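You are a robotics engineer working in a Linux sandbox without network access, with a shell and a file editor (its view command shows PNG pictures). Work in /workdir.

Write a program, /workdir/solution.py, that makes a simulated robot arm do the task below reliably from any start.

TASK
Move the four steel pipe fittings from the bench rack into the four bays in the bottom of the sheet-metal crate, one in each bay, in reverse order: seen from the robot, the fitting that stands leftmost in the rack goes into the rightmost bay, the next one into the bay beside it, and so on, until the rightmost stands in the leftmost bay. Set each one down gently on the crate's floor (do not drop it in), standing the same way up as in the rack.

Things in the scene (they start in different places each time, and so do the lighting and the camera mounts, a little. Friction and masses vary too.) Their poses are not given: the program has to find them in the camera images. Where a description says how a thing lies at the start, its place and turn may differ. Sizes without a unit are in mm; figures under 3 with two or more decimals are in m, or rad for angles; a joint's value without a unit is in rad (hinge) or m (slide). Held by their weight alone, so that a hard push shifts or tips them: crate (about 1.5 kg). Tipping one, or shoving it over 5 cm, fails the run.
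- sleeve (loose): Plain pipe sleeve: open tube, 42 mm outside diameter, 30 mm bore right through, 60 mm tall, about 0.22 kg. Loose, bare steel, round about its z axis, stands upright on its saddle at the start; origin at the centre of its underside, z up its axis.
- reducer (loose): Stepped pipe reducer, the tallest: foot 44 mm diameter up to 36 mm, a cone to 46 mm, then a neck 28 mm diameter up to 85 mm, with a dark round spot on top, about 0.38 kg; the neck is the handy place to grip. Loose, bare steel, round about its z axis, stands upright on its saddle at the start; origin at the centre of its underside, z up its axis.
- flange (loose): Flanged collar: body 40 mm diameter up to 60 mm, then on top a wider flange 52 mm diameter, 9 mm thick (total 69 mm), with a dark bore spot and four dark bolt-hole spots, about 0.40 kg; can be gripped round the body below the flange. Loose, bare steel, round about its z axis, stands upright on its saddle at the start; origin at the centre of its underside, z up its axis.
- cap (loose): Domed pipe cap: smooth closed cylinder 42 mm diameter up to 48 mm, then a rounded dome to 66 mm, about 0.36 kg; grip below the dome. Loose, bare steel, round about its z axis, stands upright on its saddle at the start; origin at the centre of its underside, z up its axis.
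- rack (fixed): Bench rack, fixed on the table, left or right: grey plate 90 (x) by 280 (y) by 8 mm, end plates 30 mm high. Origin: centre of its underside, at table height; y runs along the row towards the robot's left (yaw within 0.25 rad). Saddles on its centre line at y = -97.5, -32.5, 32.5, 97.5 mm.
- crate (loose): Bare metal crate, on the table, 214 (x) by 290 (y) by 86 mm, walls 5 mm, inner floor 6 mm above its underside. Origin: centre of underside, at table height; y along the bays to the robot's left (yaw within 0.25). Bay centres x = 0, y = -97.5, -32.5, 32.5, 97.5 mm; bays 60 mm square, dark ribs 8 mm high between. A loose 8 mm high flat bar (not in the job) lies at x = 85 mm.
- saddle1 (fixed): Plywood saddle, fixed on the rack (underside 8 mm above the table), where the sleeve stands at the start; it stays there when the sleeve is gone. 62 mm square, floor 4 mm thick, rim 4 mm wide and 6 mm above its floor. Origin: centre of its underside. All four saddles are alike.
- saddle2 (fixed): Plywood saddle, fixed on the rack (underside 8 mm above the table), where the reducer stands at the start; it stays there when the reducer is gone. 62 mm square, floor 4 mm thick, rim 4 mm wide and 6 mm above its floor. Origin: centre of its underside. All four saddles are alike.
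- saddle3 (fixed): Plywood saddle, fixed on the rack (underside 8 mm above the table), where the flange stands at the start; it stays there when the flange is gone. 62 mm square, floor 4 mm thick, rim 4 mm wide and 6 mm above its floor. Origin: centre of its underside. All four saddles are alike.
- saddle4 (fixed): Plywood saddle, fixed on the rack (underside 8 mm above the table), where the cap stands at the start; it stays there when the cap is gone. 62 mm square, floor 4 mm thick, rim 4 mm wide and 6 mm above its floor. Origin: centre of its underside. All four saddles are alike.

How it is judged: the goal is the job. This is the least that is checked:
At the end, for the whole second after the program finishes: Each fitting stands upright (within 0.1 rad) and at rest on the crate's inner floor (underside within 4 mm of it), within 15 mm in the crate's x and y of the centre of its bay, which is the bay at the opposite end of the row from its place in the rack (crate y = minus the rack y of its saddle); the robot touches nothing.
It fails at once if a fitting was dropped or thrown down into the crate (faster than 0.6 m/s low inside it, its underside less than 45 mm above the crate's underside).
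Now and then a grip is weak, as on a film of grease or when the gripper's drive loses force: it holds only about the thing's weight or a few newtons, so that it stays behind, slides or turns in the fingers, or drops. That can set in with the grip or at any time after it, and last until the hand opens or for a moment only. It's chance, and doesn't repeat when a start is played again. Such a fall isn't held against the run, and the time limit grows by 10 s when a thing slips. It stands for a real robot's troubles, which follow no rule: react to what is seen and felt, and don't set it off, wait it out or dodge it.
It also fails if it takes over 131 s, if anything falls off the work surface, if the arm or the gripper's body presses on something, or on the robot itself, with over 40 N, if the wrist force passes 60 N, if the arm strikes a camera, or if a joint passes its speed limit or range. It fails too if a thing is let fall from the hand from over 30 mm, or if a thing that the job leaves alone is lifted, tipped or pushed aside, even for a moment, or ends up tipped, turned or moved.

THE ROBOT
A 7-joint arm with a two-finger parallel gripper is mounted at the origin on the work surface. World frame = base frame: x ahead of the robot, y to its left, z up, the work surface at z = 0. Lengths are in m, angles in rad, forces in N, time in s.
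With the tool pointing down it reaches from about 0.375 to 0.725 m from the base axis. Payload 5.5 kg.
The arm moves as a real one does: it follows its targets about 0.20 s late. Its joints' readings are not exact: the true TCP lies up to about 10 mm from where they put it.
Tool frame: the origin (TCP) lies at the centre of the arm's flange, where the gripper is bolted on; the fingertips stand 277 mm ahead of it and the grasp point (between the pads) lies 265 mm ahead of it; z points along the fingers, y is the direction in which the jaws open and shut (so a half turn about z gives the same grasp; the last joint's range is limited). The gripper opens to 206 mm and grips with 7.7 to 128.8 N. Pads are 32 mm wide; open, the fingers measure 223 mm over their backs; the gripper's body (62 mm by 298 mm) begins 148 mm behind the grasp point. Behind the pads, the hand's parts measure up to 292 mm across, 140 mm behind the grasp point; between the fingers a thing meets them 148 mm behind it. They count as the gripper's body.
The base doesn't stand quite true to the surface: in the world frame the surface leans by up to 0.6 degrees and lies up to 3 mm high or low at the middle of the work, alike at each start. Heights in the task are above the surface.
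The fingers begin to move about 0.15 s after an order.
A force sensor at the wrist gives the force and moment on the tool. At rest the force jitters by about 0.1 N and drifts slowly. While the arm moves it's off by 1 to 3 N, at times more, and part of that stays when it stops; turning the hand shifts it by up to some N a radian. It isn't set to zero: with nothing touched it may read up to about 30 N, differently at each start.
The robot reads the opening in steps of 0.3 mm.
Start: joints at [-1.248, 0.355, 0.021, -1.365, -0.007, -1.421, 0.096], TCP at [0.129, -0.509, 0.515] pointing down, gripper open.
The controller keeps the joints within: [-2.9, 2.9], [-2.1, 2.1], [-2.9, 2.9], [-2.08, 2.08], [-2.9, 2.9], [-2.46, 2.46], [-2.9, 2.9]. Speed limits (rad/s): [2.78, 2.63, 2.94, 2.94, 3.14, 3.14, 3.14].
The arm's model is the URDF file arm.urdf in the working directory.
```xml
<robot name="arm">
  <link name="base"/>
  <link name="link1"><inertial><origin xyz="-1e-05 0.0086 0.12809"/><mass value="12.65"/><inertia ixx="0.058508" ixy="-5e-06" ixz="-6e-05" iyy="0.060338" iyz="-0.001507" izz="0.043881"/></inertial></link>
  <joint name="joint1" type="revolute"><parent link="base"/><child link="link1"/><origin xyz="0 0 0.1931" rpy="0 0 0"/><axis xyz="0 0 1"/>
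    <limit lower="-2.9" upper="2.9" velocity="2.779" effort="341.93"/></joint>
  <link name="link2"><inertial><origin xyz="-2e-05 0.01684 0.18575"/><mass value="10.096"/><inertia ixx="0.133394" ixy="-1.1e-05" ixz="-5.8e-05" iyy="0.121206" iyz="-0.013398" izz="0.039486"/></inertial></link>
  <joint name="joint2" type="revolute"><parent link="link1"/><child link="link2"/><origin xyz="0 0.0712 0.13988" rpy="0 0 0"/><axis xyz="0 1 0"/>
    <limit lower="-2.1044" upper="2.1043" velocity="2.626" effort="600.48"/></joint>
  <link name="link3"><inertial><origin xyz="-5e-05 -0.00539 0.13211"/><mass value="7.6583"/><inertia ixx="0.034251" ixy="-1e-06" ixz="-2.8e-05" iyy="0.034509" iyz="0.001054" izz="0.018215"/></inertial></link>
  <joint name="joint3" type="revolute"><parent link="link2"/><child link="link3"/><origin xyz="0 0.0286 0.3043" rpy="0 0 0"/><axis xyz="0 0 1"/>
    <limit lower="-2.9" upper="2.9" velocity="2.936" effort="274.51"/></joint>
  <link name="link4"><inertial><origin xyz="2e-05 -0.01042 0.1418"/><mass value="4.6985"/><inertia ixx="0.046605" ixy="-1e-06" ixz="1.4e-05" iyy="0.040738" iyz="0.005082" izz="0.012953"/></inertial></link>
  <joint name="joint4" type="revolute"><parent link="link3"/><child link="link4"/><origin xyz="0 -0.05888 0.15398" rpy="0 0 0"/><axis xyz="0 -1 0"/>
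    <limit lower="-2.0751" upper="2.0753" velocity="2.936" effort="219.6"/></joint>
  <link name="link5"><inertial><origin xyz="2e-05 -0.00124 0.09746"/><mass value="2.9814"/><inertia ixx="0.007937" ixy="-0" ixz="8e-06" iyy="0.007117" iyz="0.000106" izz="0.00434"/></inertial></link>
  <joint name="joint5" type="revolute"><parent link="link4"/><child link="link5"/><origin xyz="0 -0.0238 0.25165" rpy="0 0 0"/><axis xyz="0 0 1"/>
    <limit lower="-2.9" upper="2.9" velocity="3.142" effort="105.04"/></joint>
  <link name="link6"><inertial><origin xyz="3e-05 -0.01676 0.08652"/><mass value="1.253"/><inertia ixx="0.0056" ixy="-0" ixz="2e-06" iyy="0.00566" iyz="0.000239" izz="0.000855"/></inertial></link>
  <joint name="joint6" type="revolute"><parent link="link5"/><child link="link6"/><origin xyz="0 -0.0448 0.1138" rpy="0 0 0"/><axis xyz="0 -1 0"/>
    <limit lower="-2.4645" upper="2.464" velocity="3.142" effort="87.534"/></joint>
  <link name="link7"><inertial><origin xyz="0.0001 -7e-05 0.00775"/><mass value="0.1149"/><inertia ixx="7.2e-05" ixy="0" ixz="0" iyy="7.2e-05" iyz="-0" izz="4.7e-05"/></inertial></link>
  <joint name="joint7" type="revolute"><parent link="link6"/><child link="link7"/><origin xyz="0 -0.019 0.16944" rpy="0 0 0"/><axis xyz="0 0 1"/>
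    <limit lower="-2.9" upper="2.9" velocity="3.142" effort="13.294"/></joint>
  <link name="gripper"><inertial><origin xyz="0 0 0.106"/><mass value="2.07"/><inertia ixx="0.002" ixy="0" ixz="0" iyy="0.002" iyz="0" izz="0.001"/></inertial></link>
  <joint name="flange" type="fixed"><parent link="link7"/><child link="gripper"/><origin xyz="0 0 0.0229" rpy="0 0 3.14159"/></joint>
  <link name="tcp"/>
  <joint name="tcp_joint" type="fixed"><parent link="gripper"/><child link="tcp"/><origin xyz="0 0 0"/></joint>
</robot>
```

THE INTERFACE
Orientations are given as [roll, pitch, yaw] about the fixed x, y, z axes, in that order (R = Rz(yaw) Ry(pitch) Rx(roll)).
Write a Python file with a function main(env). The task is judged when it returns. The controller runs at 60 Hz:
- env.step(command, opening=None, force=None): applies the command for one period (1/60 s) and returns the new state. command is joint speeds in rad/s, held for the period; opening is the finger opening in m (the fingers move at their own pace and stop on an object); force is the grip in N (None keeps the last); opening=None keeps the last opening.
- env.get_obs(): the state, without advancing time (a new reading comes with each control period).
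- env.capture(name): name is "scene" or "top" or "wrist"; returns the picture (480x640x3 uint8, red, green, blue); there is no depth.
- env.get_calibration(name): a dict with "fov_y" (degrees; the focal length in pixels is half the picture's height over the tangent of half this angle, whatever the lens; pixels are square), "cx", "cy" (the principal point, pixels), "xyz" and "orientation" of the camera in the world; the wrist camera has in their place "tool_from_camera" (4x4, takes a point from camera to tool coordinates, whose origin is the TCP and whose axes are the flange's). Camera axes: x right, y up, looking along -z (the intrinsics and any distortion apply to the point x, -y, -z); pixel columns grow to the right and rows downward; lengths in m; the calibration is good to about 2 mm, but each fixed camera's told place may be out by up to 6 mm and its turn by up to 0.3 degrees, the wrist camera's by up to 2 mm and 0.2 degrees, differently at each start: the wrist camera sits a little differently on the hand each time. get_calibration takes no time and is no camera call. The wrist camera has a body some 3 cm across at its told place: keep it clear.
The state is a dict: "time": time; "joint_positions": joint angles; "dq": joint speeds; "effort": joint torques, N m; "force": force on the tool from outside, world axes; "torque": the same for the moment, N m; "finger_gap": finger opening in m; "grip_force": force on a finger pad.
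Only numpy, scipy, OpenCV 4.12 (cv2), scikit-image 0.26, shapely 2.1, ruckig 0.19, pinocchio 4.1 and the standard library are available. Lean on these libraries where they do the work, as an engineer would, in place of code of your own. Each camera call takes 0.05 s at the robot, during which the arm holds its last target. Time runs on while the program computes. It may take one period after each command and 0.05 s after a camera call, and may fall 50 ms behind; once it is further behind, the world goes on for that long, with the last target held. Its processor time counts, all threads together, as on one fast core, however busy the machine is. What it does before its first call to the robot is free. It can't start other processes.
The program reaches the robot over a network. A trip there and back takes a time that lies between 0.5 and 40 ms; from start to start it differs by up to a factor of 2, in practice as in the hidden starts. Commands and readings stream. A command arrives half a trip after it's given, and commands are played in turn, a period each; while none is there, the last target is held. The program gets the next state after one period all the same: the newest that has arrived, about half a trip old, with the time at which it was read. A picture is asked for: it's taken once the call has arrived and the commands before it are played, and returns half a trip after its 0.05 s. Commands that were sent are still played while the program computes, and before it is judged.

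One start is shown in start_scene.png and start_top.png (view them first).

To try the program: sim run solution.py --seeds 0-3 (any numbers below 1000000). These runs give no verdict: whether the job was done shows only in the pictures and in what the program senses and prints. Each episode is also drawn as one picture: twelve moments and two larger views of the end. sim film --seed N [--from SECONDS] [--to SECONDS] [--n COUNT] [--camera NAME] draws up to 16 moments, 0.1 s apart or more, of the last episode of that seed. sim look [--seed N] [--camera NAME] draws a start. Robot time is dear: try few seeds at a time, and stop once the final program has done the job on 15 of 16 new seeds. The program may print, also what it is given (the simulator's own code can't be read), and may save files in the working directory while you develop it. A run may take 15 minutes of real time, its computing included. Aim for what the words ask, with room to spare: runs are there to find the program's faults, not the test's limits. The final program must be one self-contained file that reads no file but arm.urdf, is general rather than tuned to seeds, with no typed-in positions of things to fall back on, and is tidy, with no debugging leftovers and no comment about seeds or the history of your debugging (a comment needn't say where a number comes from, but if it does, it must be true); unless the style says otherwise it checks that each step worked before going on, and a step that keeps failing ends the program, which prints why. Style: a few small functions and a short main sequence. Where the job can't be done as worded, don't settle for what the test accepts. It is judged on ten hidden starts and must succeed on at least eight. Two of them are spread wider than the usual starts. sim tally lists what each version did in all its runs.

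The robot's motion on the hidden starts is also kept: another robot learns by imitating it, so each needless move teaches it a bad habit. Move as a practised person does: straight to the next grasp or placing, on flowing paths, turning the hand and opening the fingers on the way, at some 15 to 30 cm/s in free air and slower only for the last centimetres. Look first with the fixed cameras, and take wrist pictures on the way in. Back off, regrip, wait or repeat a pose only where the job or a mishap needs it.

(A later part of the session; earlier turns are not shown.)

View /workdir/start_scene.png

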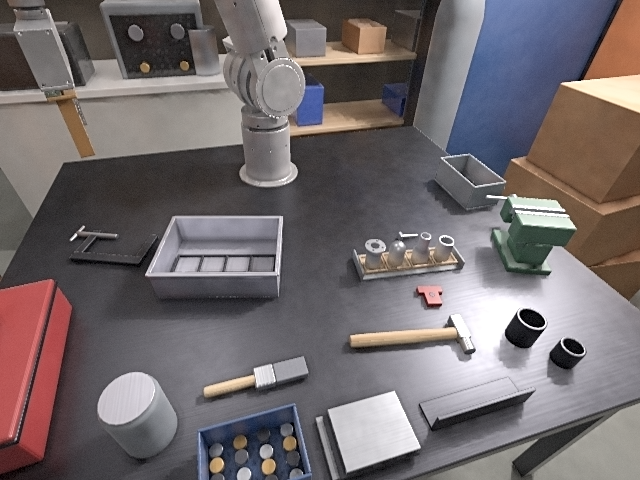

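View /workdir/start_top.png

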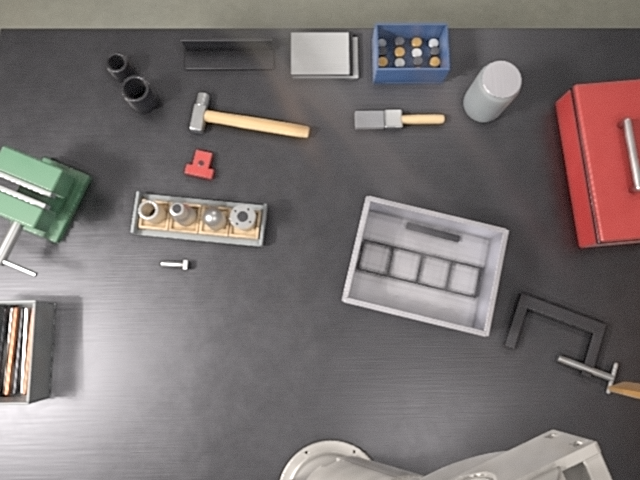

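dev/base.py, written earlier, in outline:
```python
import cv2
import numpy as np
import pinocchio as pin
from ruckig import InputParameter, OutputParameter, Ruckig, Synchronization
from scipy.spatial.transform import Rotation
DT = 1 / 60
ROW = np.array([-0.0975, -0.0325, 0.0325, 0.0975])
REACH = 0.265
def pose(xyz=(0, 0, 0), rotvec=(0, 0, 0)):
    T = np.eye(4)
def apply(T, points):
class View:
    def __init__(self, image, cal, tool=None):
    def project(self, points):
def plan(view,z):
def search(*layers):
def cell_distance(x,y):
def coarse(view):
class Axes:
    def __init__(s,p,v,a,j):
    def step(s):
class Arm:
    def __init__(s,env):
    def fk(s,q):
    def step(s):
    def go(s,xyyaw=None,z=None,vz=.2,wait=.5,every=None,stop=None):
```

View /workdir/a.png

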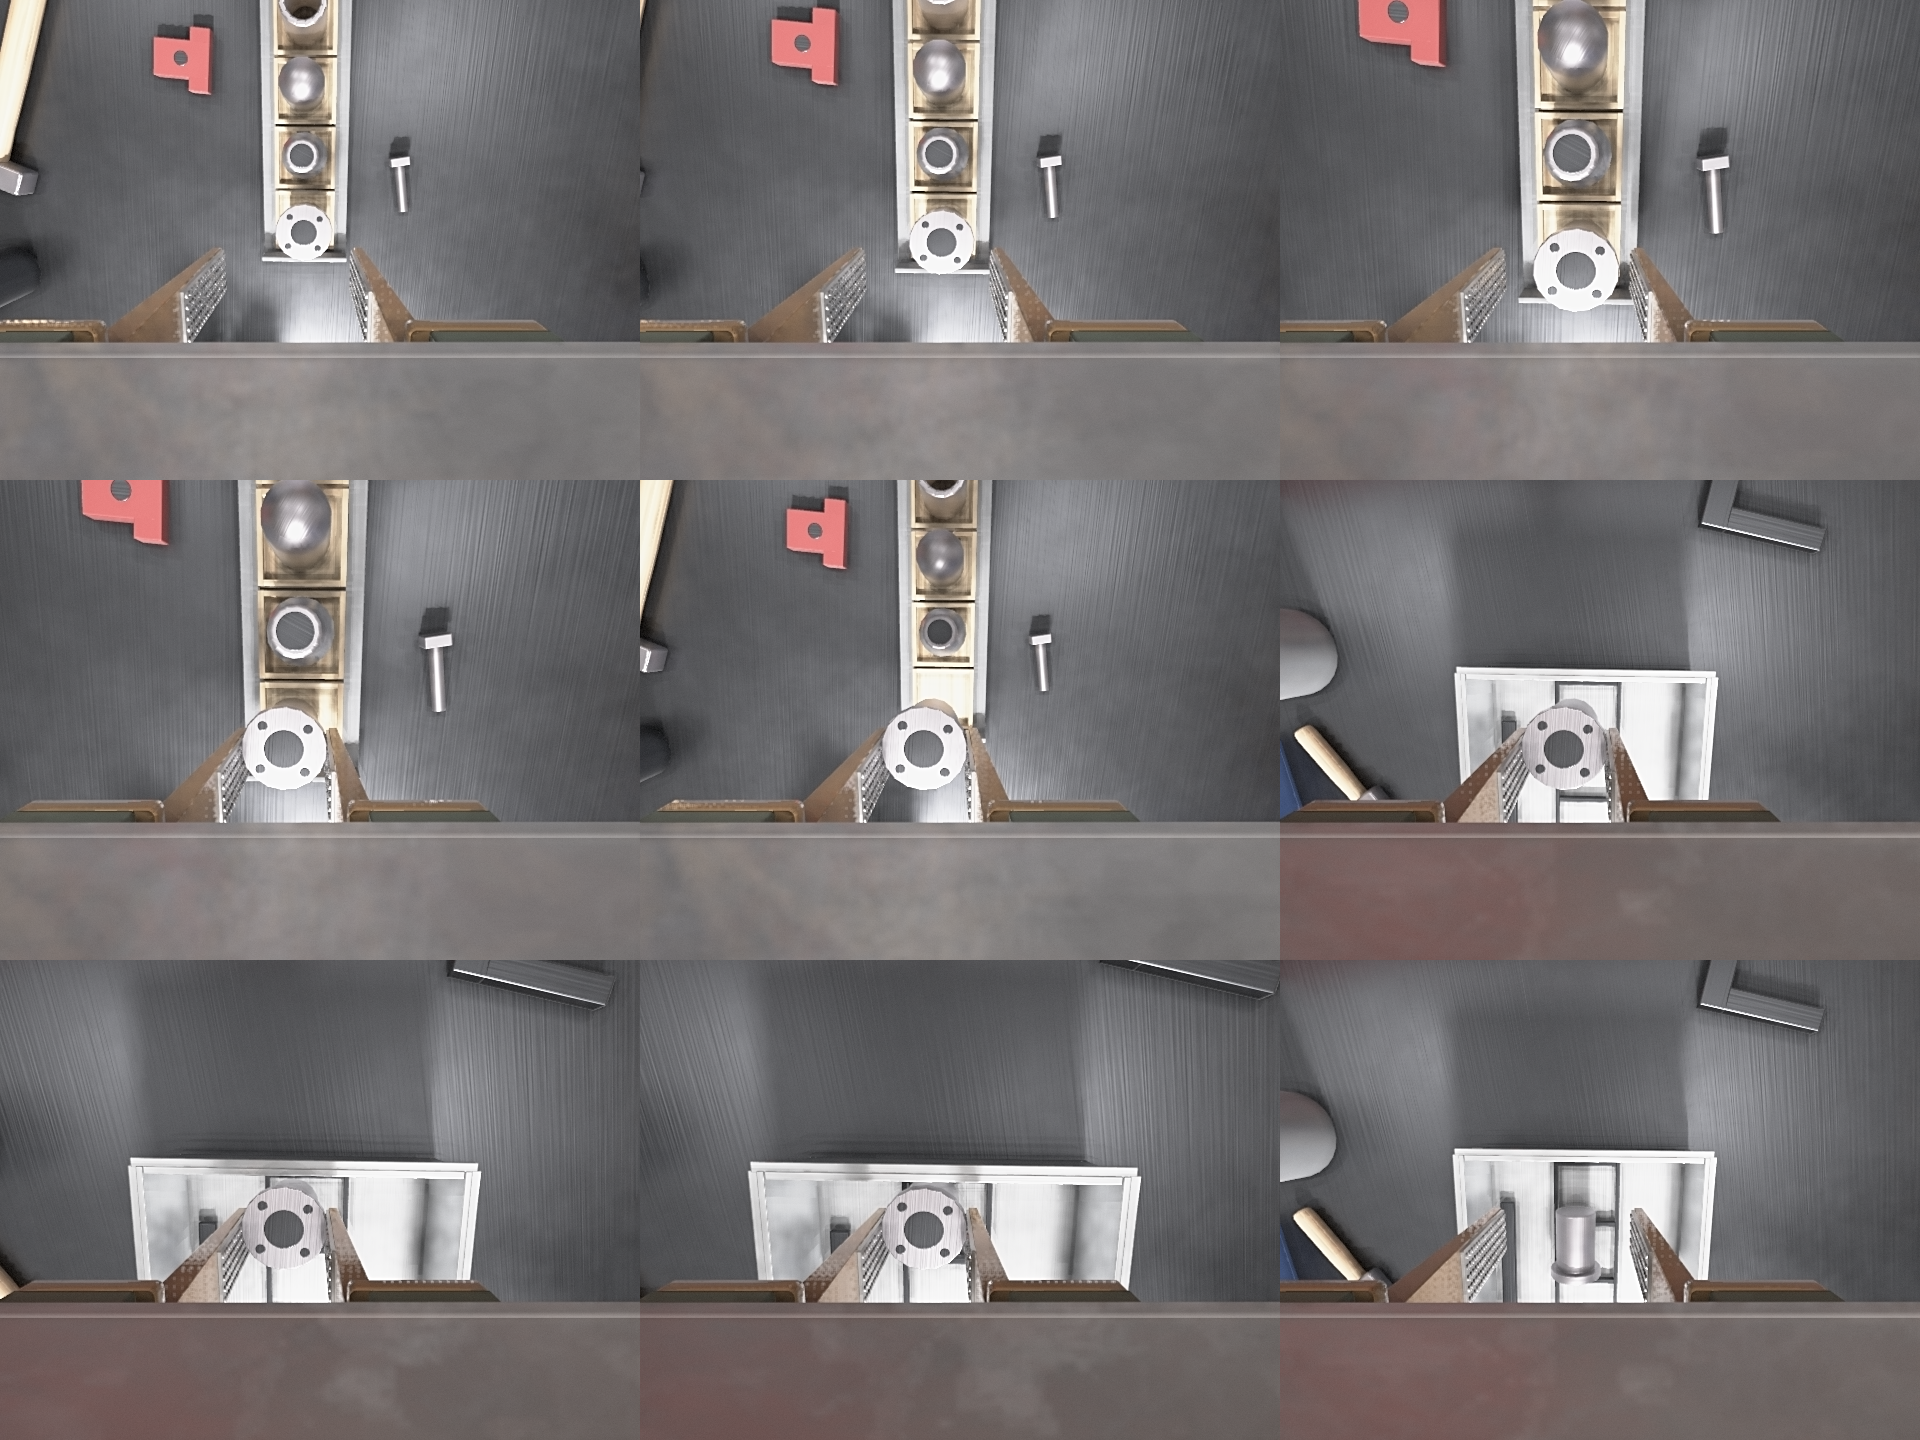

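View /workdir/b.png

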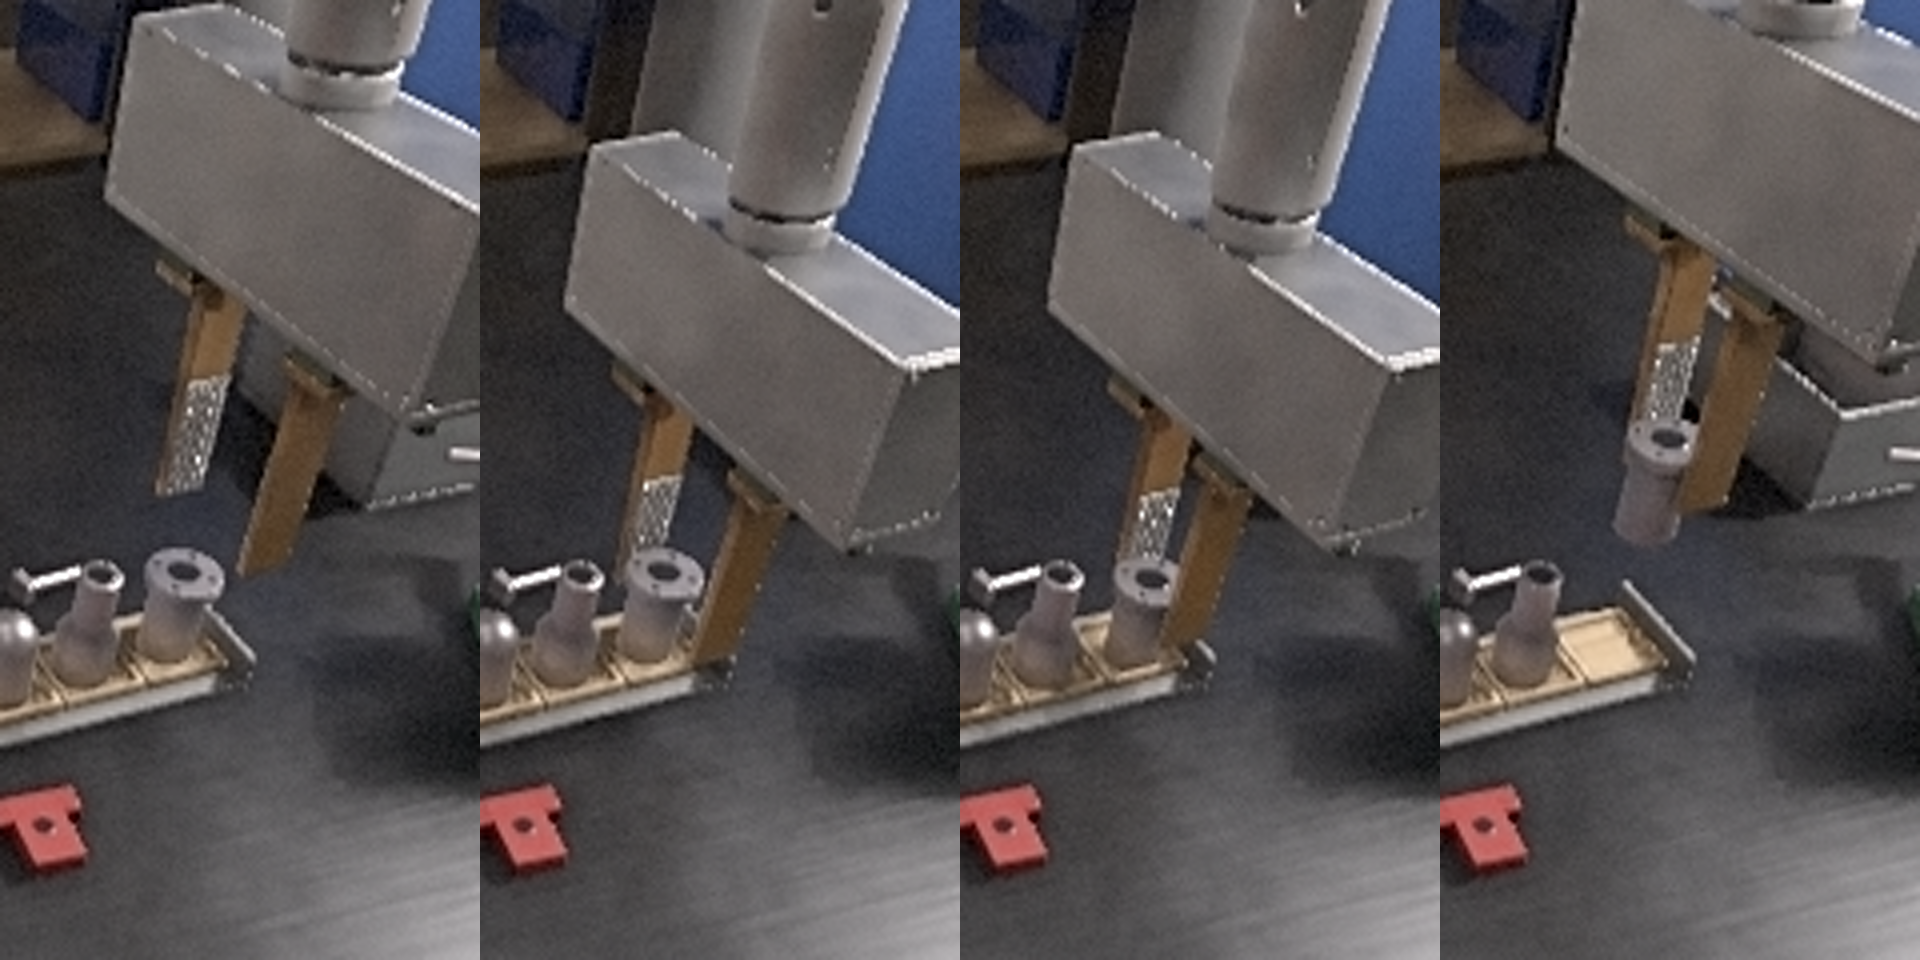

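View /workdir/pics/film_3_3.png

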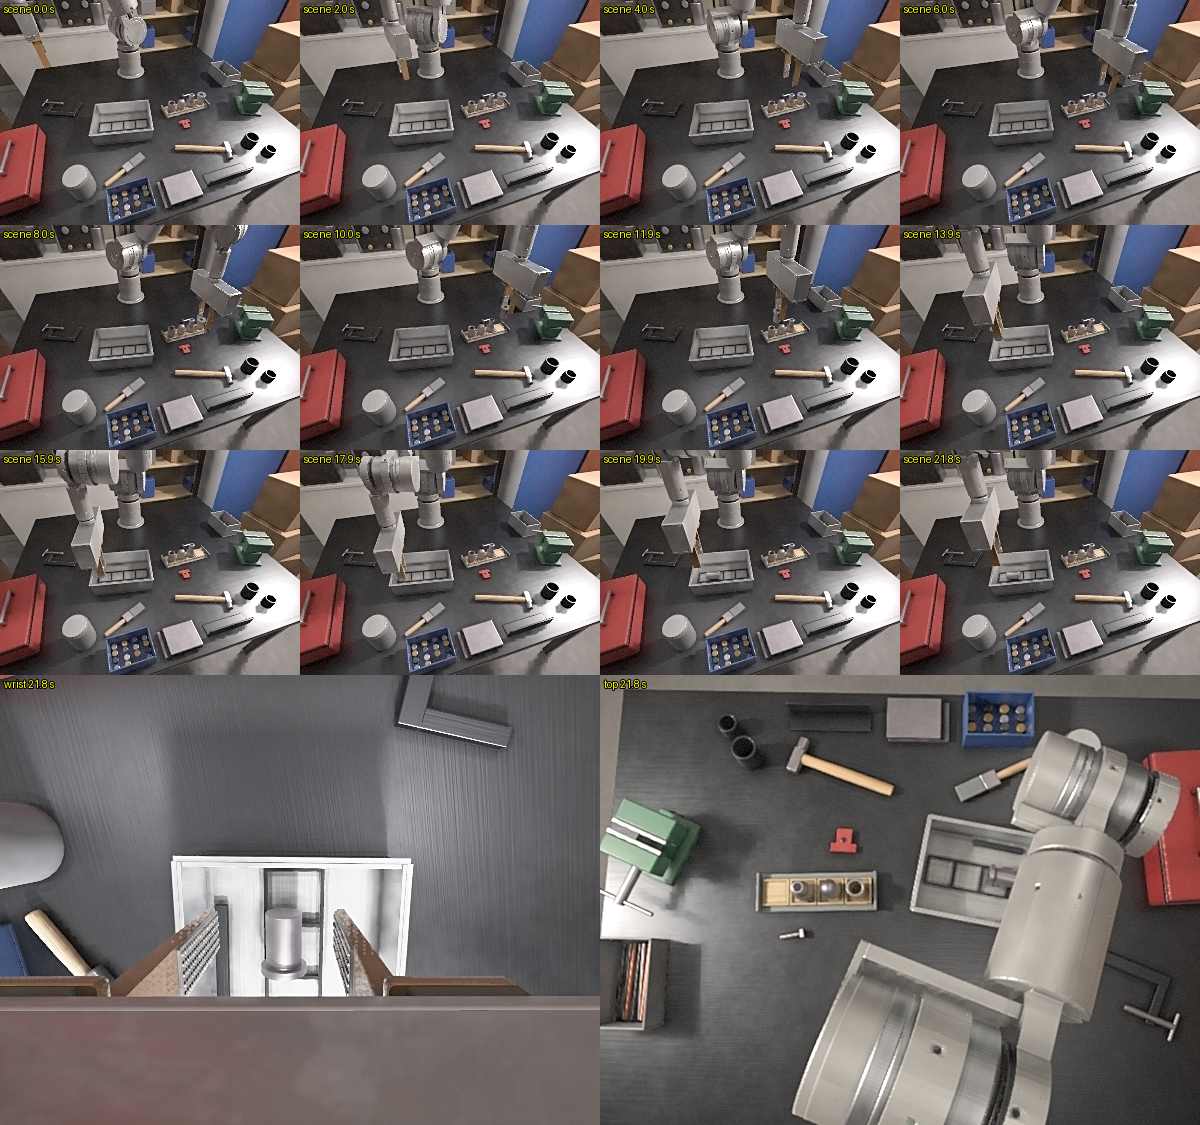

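```bash
cd /workdir; cat > dev/t4.py <<'E'
import sys;sys.path.insert(0,'dev')
from base import *
import pickle
log,pics,r,c=pickle.load(open('data/exp1.pkl','rb'))
P={p['tag']:p['im'] for p in pics}
z=lambda im,k:cv2.resize(im,None,fx=k,fy=k,interpolation=cv2.INTER_CUBIC)
cv2.imwrite('a.png',np.hstack([z(P['rack12'][0:320,220:380],4),z(P['after'][0:320,150:460],4)])[...,::-1])
M=[p['im'][:345] for p in pics if p['tag']=='mov']
cv2.imwrite('b.png',np.vstack([np.hstack([M[i] for i in row]) for row in ((2,3,4),(5,6,8),(11,14,15))])[...,::-1])
t=np.array([l[0]['time'] for l in log]);Q=np.array([l[0]['joint_positions'] for l in log]);C=np.array([l[1] for l in log])
for d in(.15,.17,.19,.21,.23):
    Cd=np.array([np.interp(t-d,t,C[:,j]) for j in range(7)]).T;print(d,np.round((Q-Cd).std(0)*1e3,1))
Cd=np.array([np.interp(t-.2,t,C[:,j]) for j in range(7)]).T
for i in range(0,len(t),25):print(round(t[i],2),np.round((Q-Cd)[i]*1e3,1))
E
python3 dev/t4.py
```

View /workdir/a.png

View /workdir/b.png

```text
0.15 [12.6  9.5  6.5 11.9  3.8  9.8 14.9]
0.17 [8.4 7.  4.8 8.  3.  7.2 9.8]
0.19 [4.5 4.6 3.3 4.6 2.4 5.  5.3]
0.21 [2.7 2.7 2.2 3.3 1.9 4.1 4.5]
0.23 [5.7 2.8 2.3 6.  1.8 5.3 8.5]
0.2 [-0.5  0.8  0.6  1.3 -0.1 -1.4  0. ]
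0.62 [ 1.1 -0.6  0.8 -3.3 -3.  10.5  6.3]
1.1 [ -3.1   0.9   2.7   9.2  -3.3 -10.    4.2]
1.58 [ 0.5  0.1 -3.4  3.2  3.9 -1.9  7.4]
2.05 [-4.2  1.8 -6.5  4.8 -1.8 -1.6 -5.6]
2.52 [ -9.   -1.2  -9.4   7.2  -3.3  -1.3 -17.8]
3.01 [-3.9 -6.8 -6.9  4.1  2.7  3.1 -4.2]
3.42 [-3.9 -7.7 -6.4  3.5  3.4  5.2 -2.9]
3.91 [-3.2 -7.9 -2.3  2.8  3.6  4.4 -1.6]
4.39 [-1.8 -8.   0.3  0.6  6.2  7.8 -4.9]
4.81 [-1.6 -3.6 -0.2  2.8 -1.5  1.9  0.6]
5.28 [ 0.2  0.2 -0.5  5.1  0.1 -0.7 -0.1]
5.7 [-0.3 -0.2  0.9  8.2  0.1 -8.1 -0.1]
6.12 [-0.3 -1.1  0.2  6.4 -0.2 -0.3  0.1]
6.78 [ 0.4  1.6 -0.9  8.8 -0.   8.4 -0.1]
7.26 [ 0.2 -0.2 -0.2  8.6  0.4 -3.4 -0.4]
7.68 [-0.1 -0.9  0.   4.8 -0.1 -0.1  0. ]
8.21 [-0.  -0.3  0.   6.9  0.1  0.7 -0. ]
8.62 [-0.  -0.2 -0.   7.1 -0.1  1.4  0. ]
9.16 [-0.1 -0.3  0.2  7.1 -0.3  1.6  0.2]
9.57 [-0.3  4.6  0.3  9.5 -0.1 -8.2  0.1]
9.99 [ 3.9  4.2 -7.7  6.5  0.7  5.8 -0.2]
10.41 [ 0.6  1.1  0.9  4.6 -0.1  0.9 -0. ]
10.95 [-2.1 -0.8 -0.1  7.3  0.8 -0.3 -2.3]
11.43 [-2.  -1.8 -0.7  5.9  0.6  0.2 -4.5]
11.91 [-2.3 -0.3  0.6  8.5  0.4 -0.2 -3.6]
12.38 [-1.9 -0.   0.7  8.7  0.4 -0.5 -3.4]
12.86 [-1.8 -7.3  0.4  1.9  0.4  4.3 -2.9]
13.33 [-1.7 -7.3 -6.6  2.5  1.7  6.3 -2.2]
13.82 [ 2.5 -6.  -3.6  1.4  2.9  4.2  2.5]
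14.23 [ 2.3 -0.6 -0.4  5.9  0.6  0.6 -0.3]
14.72 [ 0.3  1.2 -0.5  8.9  0.2 -1.3 -0.7]
15.13 [-2.4 -3.1  3.2  9.  -5.1 -7.4  2.5]
15.55 [ 0.6 -1.3 -1.9  9.7 -1.2 -1.7 -0.3]
16.03 [ 0.1  0.3 -0.2  7.1  3.1  1.  -0.3]
16.45 [ 0.  -0.6 -0.1  7.2  0.4  0.  -0.1]
16.87 [ 0.  -0.3 -0.1  7.3  0.   0.  -0. ]
17.28 [-0.  -0.3 -0.1  7.3 -0.1  0.  -0. ]
17.7 [ 0.3 -1.   0.1  8.5  0.3 -0.9  0.2]
18.18 [ 1.2 -1.4  0.2  9.9  0.9 -2.8  0.5]
18.59 [-0.2 -0.3 -0.2  7.2 -0.2  0.4  0. ]
19.01 [ 0.   0.3 -0.1  7.4 -0.1  0.3 -0. ]
19.42 [-0.3  3.2  0.4  4.4 -0.3 -5.6  0.3]
19.84 [ 0.3  2.9 -0.5  3.1  0.1  8.9 -0.3]
20.26 [-0.4  1.2  0.4  4.5 -0.3  1.3  0.1]
```

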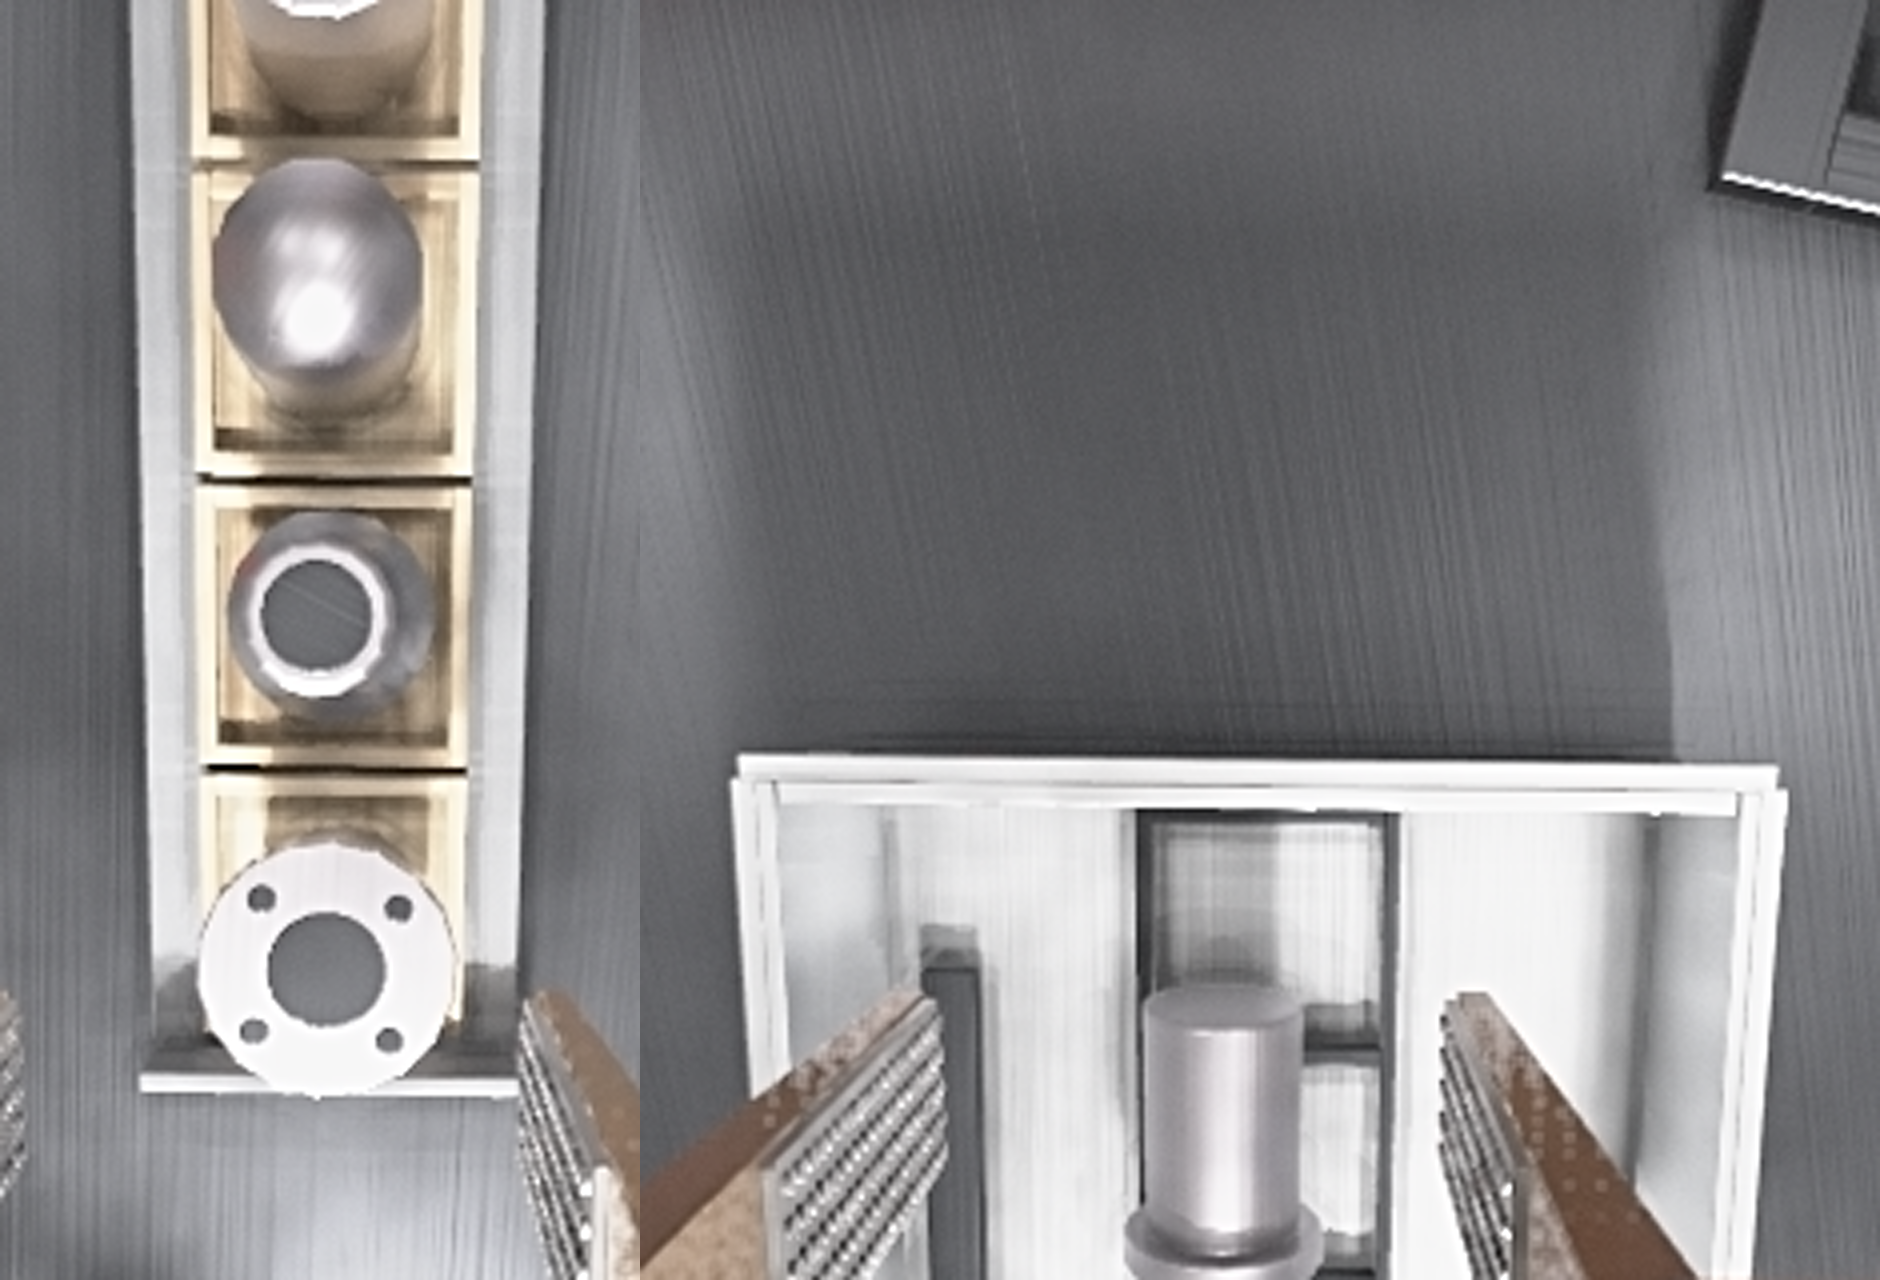

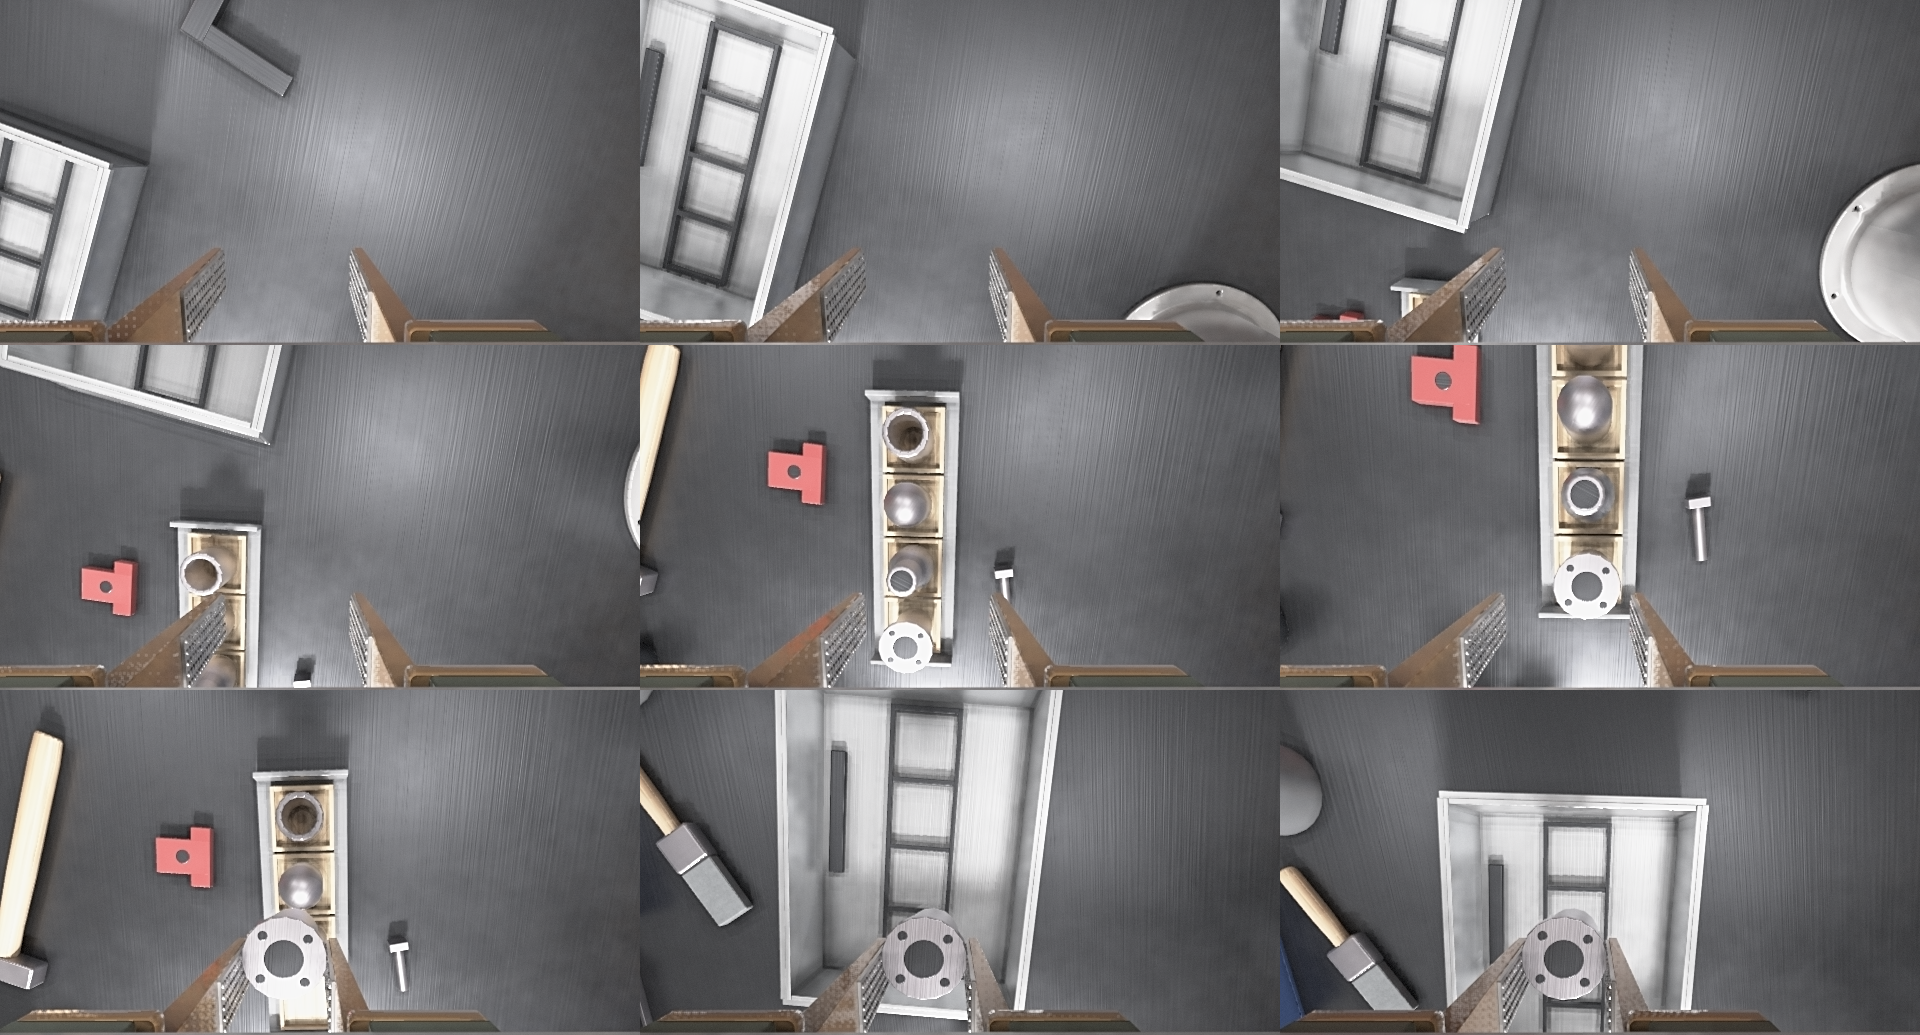

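```bash
cd /workdir; cat > dev/vis.py <<'E'
from base import *
import shapely
from scipy.optimize import minimize
def edge_map(image):
    rgb=cv2.GaussianBlur(image.astype(np.float32),(0,0),.8)
    gx,gy=(cv2.Sobel(rgb,-1,*d,scale=1/8) for d in((1,0),(0,1)))
    mix=lambda a:cv2.transform(a,np.full((1,3),1/3))
    xx,yy,xy=mix(gx*gx),mix(gy*gy),mix(gx*gy)
    size=np.sqrt(xx+yy)+1e-3
    w=1/(size*(size+8))
    return cv2.merge([(xx-yy)*w,2*xy*w])
def line(a,b,step=.006):
    p=np.linspace(a,b,max(3,int(np.linalg.norm(np.subtract(b,a))/step)))
    return np.stack([p[:-1],p[1:]],1)
def rect(hx,hy,z,y=0):
    c=[(hx,y+hy,z),(-hx,y+hy,z),(-hx,y-hy,z),(hx,y-hy,z)]
    return np.vstack([line(c[i-1],c[i]) for i in range(4)])
def score(view,seg):
    uv=view.project(seg);m=uv.mean(1);d=uv[:,1]-uv[:,0];a=2*np.arctan2(d[:,1],d[:,0])
    e=cv2.remap(view.edges,m[None].astype(np.float32),None,cv2.INTER_LINEAR)[0]
    return -(e[:,0]*np.cos(a)+e[:,1]*np.sin(a))
def draw(view,seg,k=3,box=None):
    im=cv2.resize(view.image[...,::-1],None,fx=k,fy=k,interpolation=cv2.INTER_CUBIC)
    for u in view.project(seg).mean(1): cv2.circle(im,tuple(np.round((u+.5)*k-.5).astype(int)),1,(0,0,255),-1)
    return im
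E
cat > dev/t5.py <<'E'
import sys;sys.path.insert(0,'dev')
from vis import *
import pickle,time
from scipy.optimize import differential_evolution as de
log,pics,r,c=pickle.load(open('data/exp1.pkl','rb'))
class E:
    def get_obs(s):return log[0][0]
a=Arm(E())
def mk(p,lag=.05):
    o0,o1=log[p['k']-1][0],p['obs'];s=(o1['time']-lag-o0['time'])/(o1['time']-o0['time'])
    v=View(p['im'],p['cal'],a.fk(o0['joint_positions']*(1-s)+s*o1['joint_positions']));v.edges=edge_map(p['im']);v.edges[343:]=0;return v
M=[p for p in pics if p['tag']=='mov']
RACK=np.vstack([rect(.031,.031,.018,y) for y in ROW]+[rect(.027,.027,.018,y) for y in ROW]+[line((x,-.135,.008),(x,.135,.008)) for x in(-.045,.045)])
RIBS=np.vstack([rect(.03,.03,.014,y) for y in ROW]+[rect(.035,.1325,.014)])
def fit(v,seg,p0,b=(.025,.025,.015,.04)):
    f=lambda p:-score(v,apply(pose(p[:3],(0,0,p[3])),seg)).mean()
    o=de(f,[(x-w,x+w) for x,w in zip(p0,b)],seed=0,popsize=30,tol=1e-3);return o.x,-o.fun
if __name__=='__main__':
  ims=[]
  for p in M[5:10]+[p for p in pics if p['tag'] in('rack17','rack12','rack5')]+M[10:12]:
    v=mk(p);x,s=fit(v,RACK,(r[1],r[2],0,r[3]));print(p['tag'],np.round(x*1e3,1),round(s,3))
    if p['tag']=='rack12':ims.append(draw(v,apply(pose(x[:3],(0,0,x[3])),RACK))[:1000,600:1200])
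  for p in M[3:5]+M[13:16]+[p for p in pics if p['tag'] in('crate16','after')]:
    v=mk(p);x,s=fit(v,RIBS,(c[1],c[2],0,c[3]));T=pose(x[:3],(0,0,x[3]));print(p['tag'],np.round(x*1e3,1),round(s,3))
    if p is M[14]:ims.append(draw(v,apply(T,np.vstack([RIBS,rect(.107,.145,.086)])))[:1000,300:1400])
  cv2.imwrite('a.png',np.hstack(ims))
E
python3 dev/t5.py
```

View /workdir/a.png

```text
mov [520.  227.5  -3.4  28.9] 0.316
mov [519.8 227.2  -4.3  23.8] 0.625
mov [518.5 224.7  -3.8  27.1] 0.58
mov [518.4 224.8  -5.6  27.5] 0.534
mov [518.6 224.8  -5.   25.2] 0.513
rack17 [518.4 224.9  -4.3  25.4] 0.572
rack12 [518.5 224.8  -5.3  26.8] 0.583
rack5 [518.4 224.8  -3.6  25.9] 0.475
mov [518.7 223.2  -6.   24.4] 0.561
mov [519.3 224.9  -5.1  21.4] 0.485
mov [ 554.9 -160.2   -7.8 -184. ] 0.546
mov [ 554.2 -159.    -5.6 -180.6] 0.38
mov [ 551.8 -160.8   -7.7 -185.9] 0.406
mov [ 552.9 -159.9  -10.5 -187.6] 0.508
mov [ 552.3 -165.9   -9.2 -182.9] 0.421
crate16 [ 553.4 -158.4   -8.2 -181.1] 0.239
after [ 554.1 -158.2   -9.7 -182.5] 0.336
```

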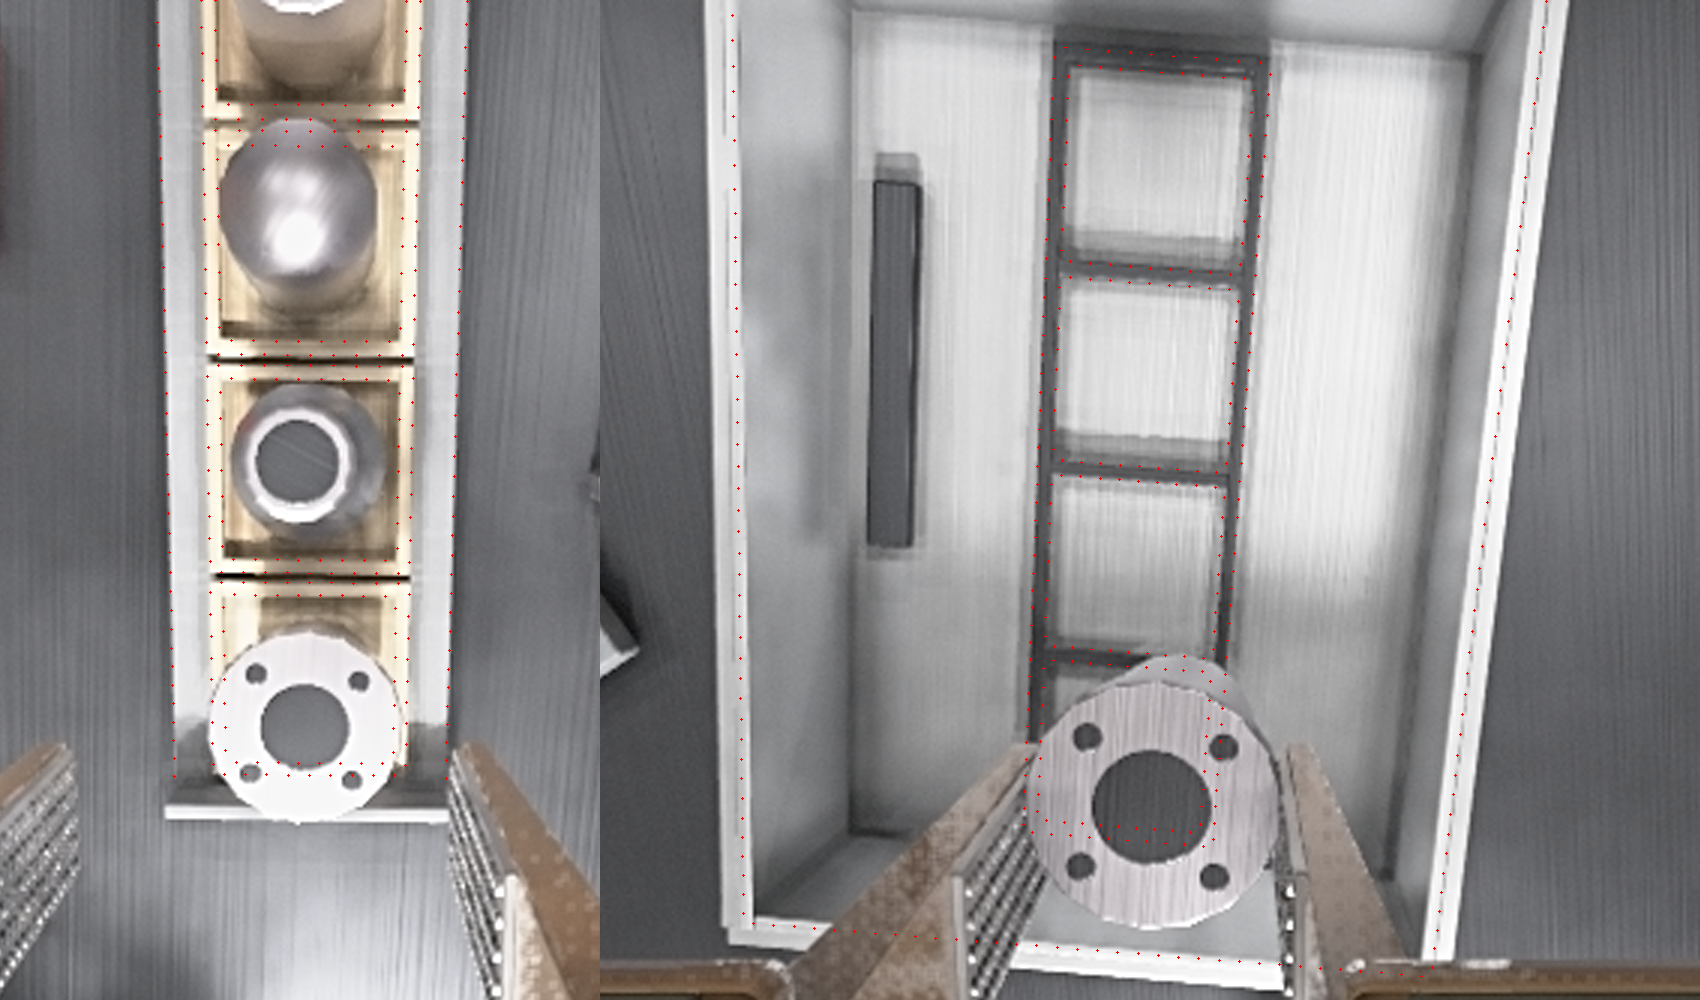

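```bash
cd /workdir; cat > dev/t6.py <<'E'
import sys;sys.path.insert(0,'dev')
from t5 import *
def ribs(eye):
    seg=np.vstack([rect(.03,.03,.014,y)[:,::-1] for y in ROW]+[rect(.035,.1325,.014)]).copy()
    d=seg[:,1]-seg[:,0];n=np.cross(d,[0,0,1]);vis=((eye-seg[:,0])*n).sum(1)>0
    seg[vis,:,2]=.006;return seg
V=M[3:5]+M[13:16]+[p for p in pics if p['tag'] in('crate16','crate7','after')]
for p in V:
    v=mk(p);T0=pose((.553,-.159,-.005),(0,0,-.183));R=ribs(apply(np.linalg.inv(T0),v.eye))
    x,s=fit(v,R,(.553,-.159,-.005,-.183),(.01,.01,.01,.02));T=pose(x[:3],(0,0,x[3]));print(p['tag'],np.round(x*1e3,1),round(s,3))
    g=v.image.mean(2).astype(np.float32);o=np.arange(-.008,.0101,.001)
    for name,f in(('+x',lambda o:line((.107+o,-.13,.086),(.107+o,.13,.086))),('-x',lambda o:line((-.107-o,-.13,.086),(-.107-o,.13,.086))),('-y',lambda o:line((-.09,-.145-o,.086),(.09,-.145-o,.086))),('+y',lambda o:line((-.09,.145+o,.086),(.09,.145+o,.086)))):
        U=np.array([v.project(apply(T,f(k))).mean(1) for k in o]).astype(np.float32);ok=(U[9,:,1]<245)&(U[9,:,1]>5)&(U[9,:,0]>10)
        if ok.sum()>3:print('   ',name,np.round(cv2.remap(g,U,None,cv2.INTER_LINEAR)[:,ok].mean(1)).astype(int))
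E
python3 dev/t6.py
```

```text
mov [ 553.4 -160.3   -5.5 -183.1] 0.63
    -x [225 223 222 237 239 239 208 223 237 238 243 247 164 109 108 103 106 108
 109]
    -y [213 214 215 227 244 246 246 222 221 241 242 247 238 124  84  77  79  66
  66]
mov [ 553.1 -158.8   -4.  -183. ] 0.42
    -x [203 202 221 243 242 241 208 230 238 239 244 241 140 109 111 114 116 117
 117]
    +y [158 157 155 167 208 226 225 224 222 220 223 226 231 195 101  79  84  87
  89]
mov [ 551.9 -160.7   -4.5 -186. ] 0.408
    +x [164 163 160 163 220 234 231 224 212 225 227 234 212 121  96 101 102 102
 102]
    -x [155 153 158 216 250 247 240 220 245 245 248 253 203 112 116 122 124 124
 125]
    +y [144 145 144 142 170 224 231 233 239 226 224 225 233 243 156  72  82  92
  97]
mov [ 552.4 -159.8   -3.3 -187.2] 0.518
    +x [167 165 163 177 210 220 218 203 202 211 215 221 178 100  88  93  94  95
  95]
    -x [157 156 165 225 244 241 223 220 238 238 243 239 146  99 106 110 110 110
 111]
mov [ 553.4 -161.    -5.3 -183.6] 0.417
    +x [183 182 181 179 192 222 221 219 199 213 215 219 219 148  90  87  92  94
  94]
    -x [178 179 176 186 235 246 242 217 233 242 243 246 236 130 105 112 113 115
 115]
    -y [195 193 199 229 224 220 223 186 203 218 216 223 202 101  70  75  78  79
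  79]
crate16 [ 554.1 -157.7   -6.6 -182.2] 0.232
    +x [210 210 208 207 214 236 235 231 215 226 231 233 239 190 103  86  92  95
  96]
    -x [211 210 209 208 219 248 248 246 226 244 247 249 253 232 123 112 117 120
 120]
    -y [198 183 179 206 247 244 241 235 207 227 239 243 248 212  99  61  70  72
  73]
crate7 [ 552.8 -166.6  -10.  -194.4] 0.171
    -y [211 214 217 208 127  67  66  66  69  66  69  77  82  83  84  82  82  87
  91]
after [ 554.1 -158.4   -5.9 -184. ] 0.33
    +x [205 203 200 198 199 232 233 230 219 223 230 232 239 215 113  85  90  94
  95]
    -x [205 204 204 213 242 249 247 232 240 247 248 252 245 136 108 116 118 120
 119]
    -y [187 175 171 206 248 242 241 233 201 231 240 244 248 197  81  59  69  69
  71]
```

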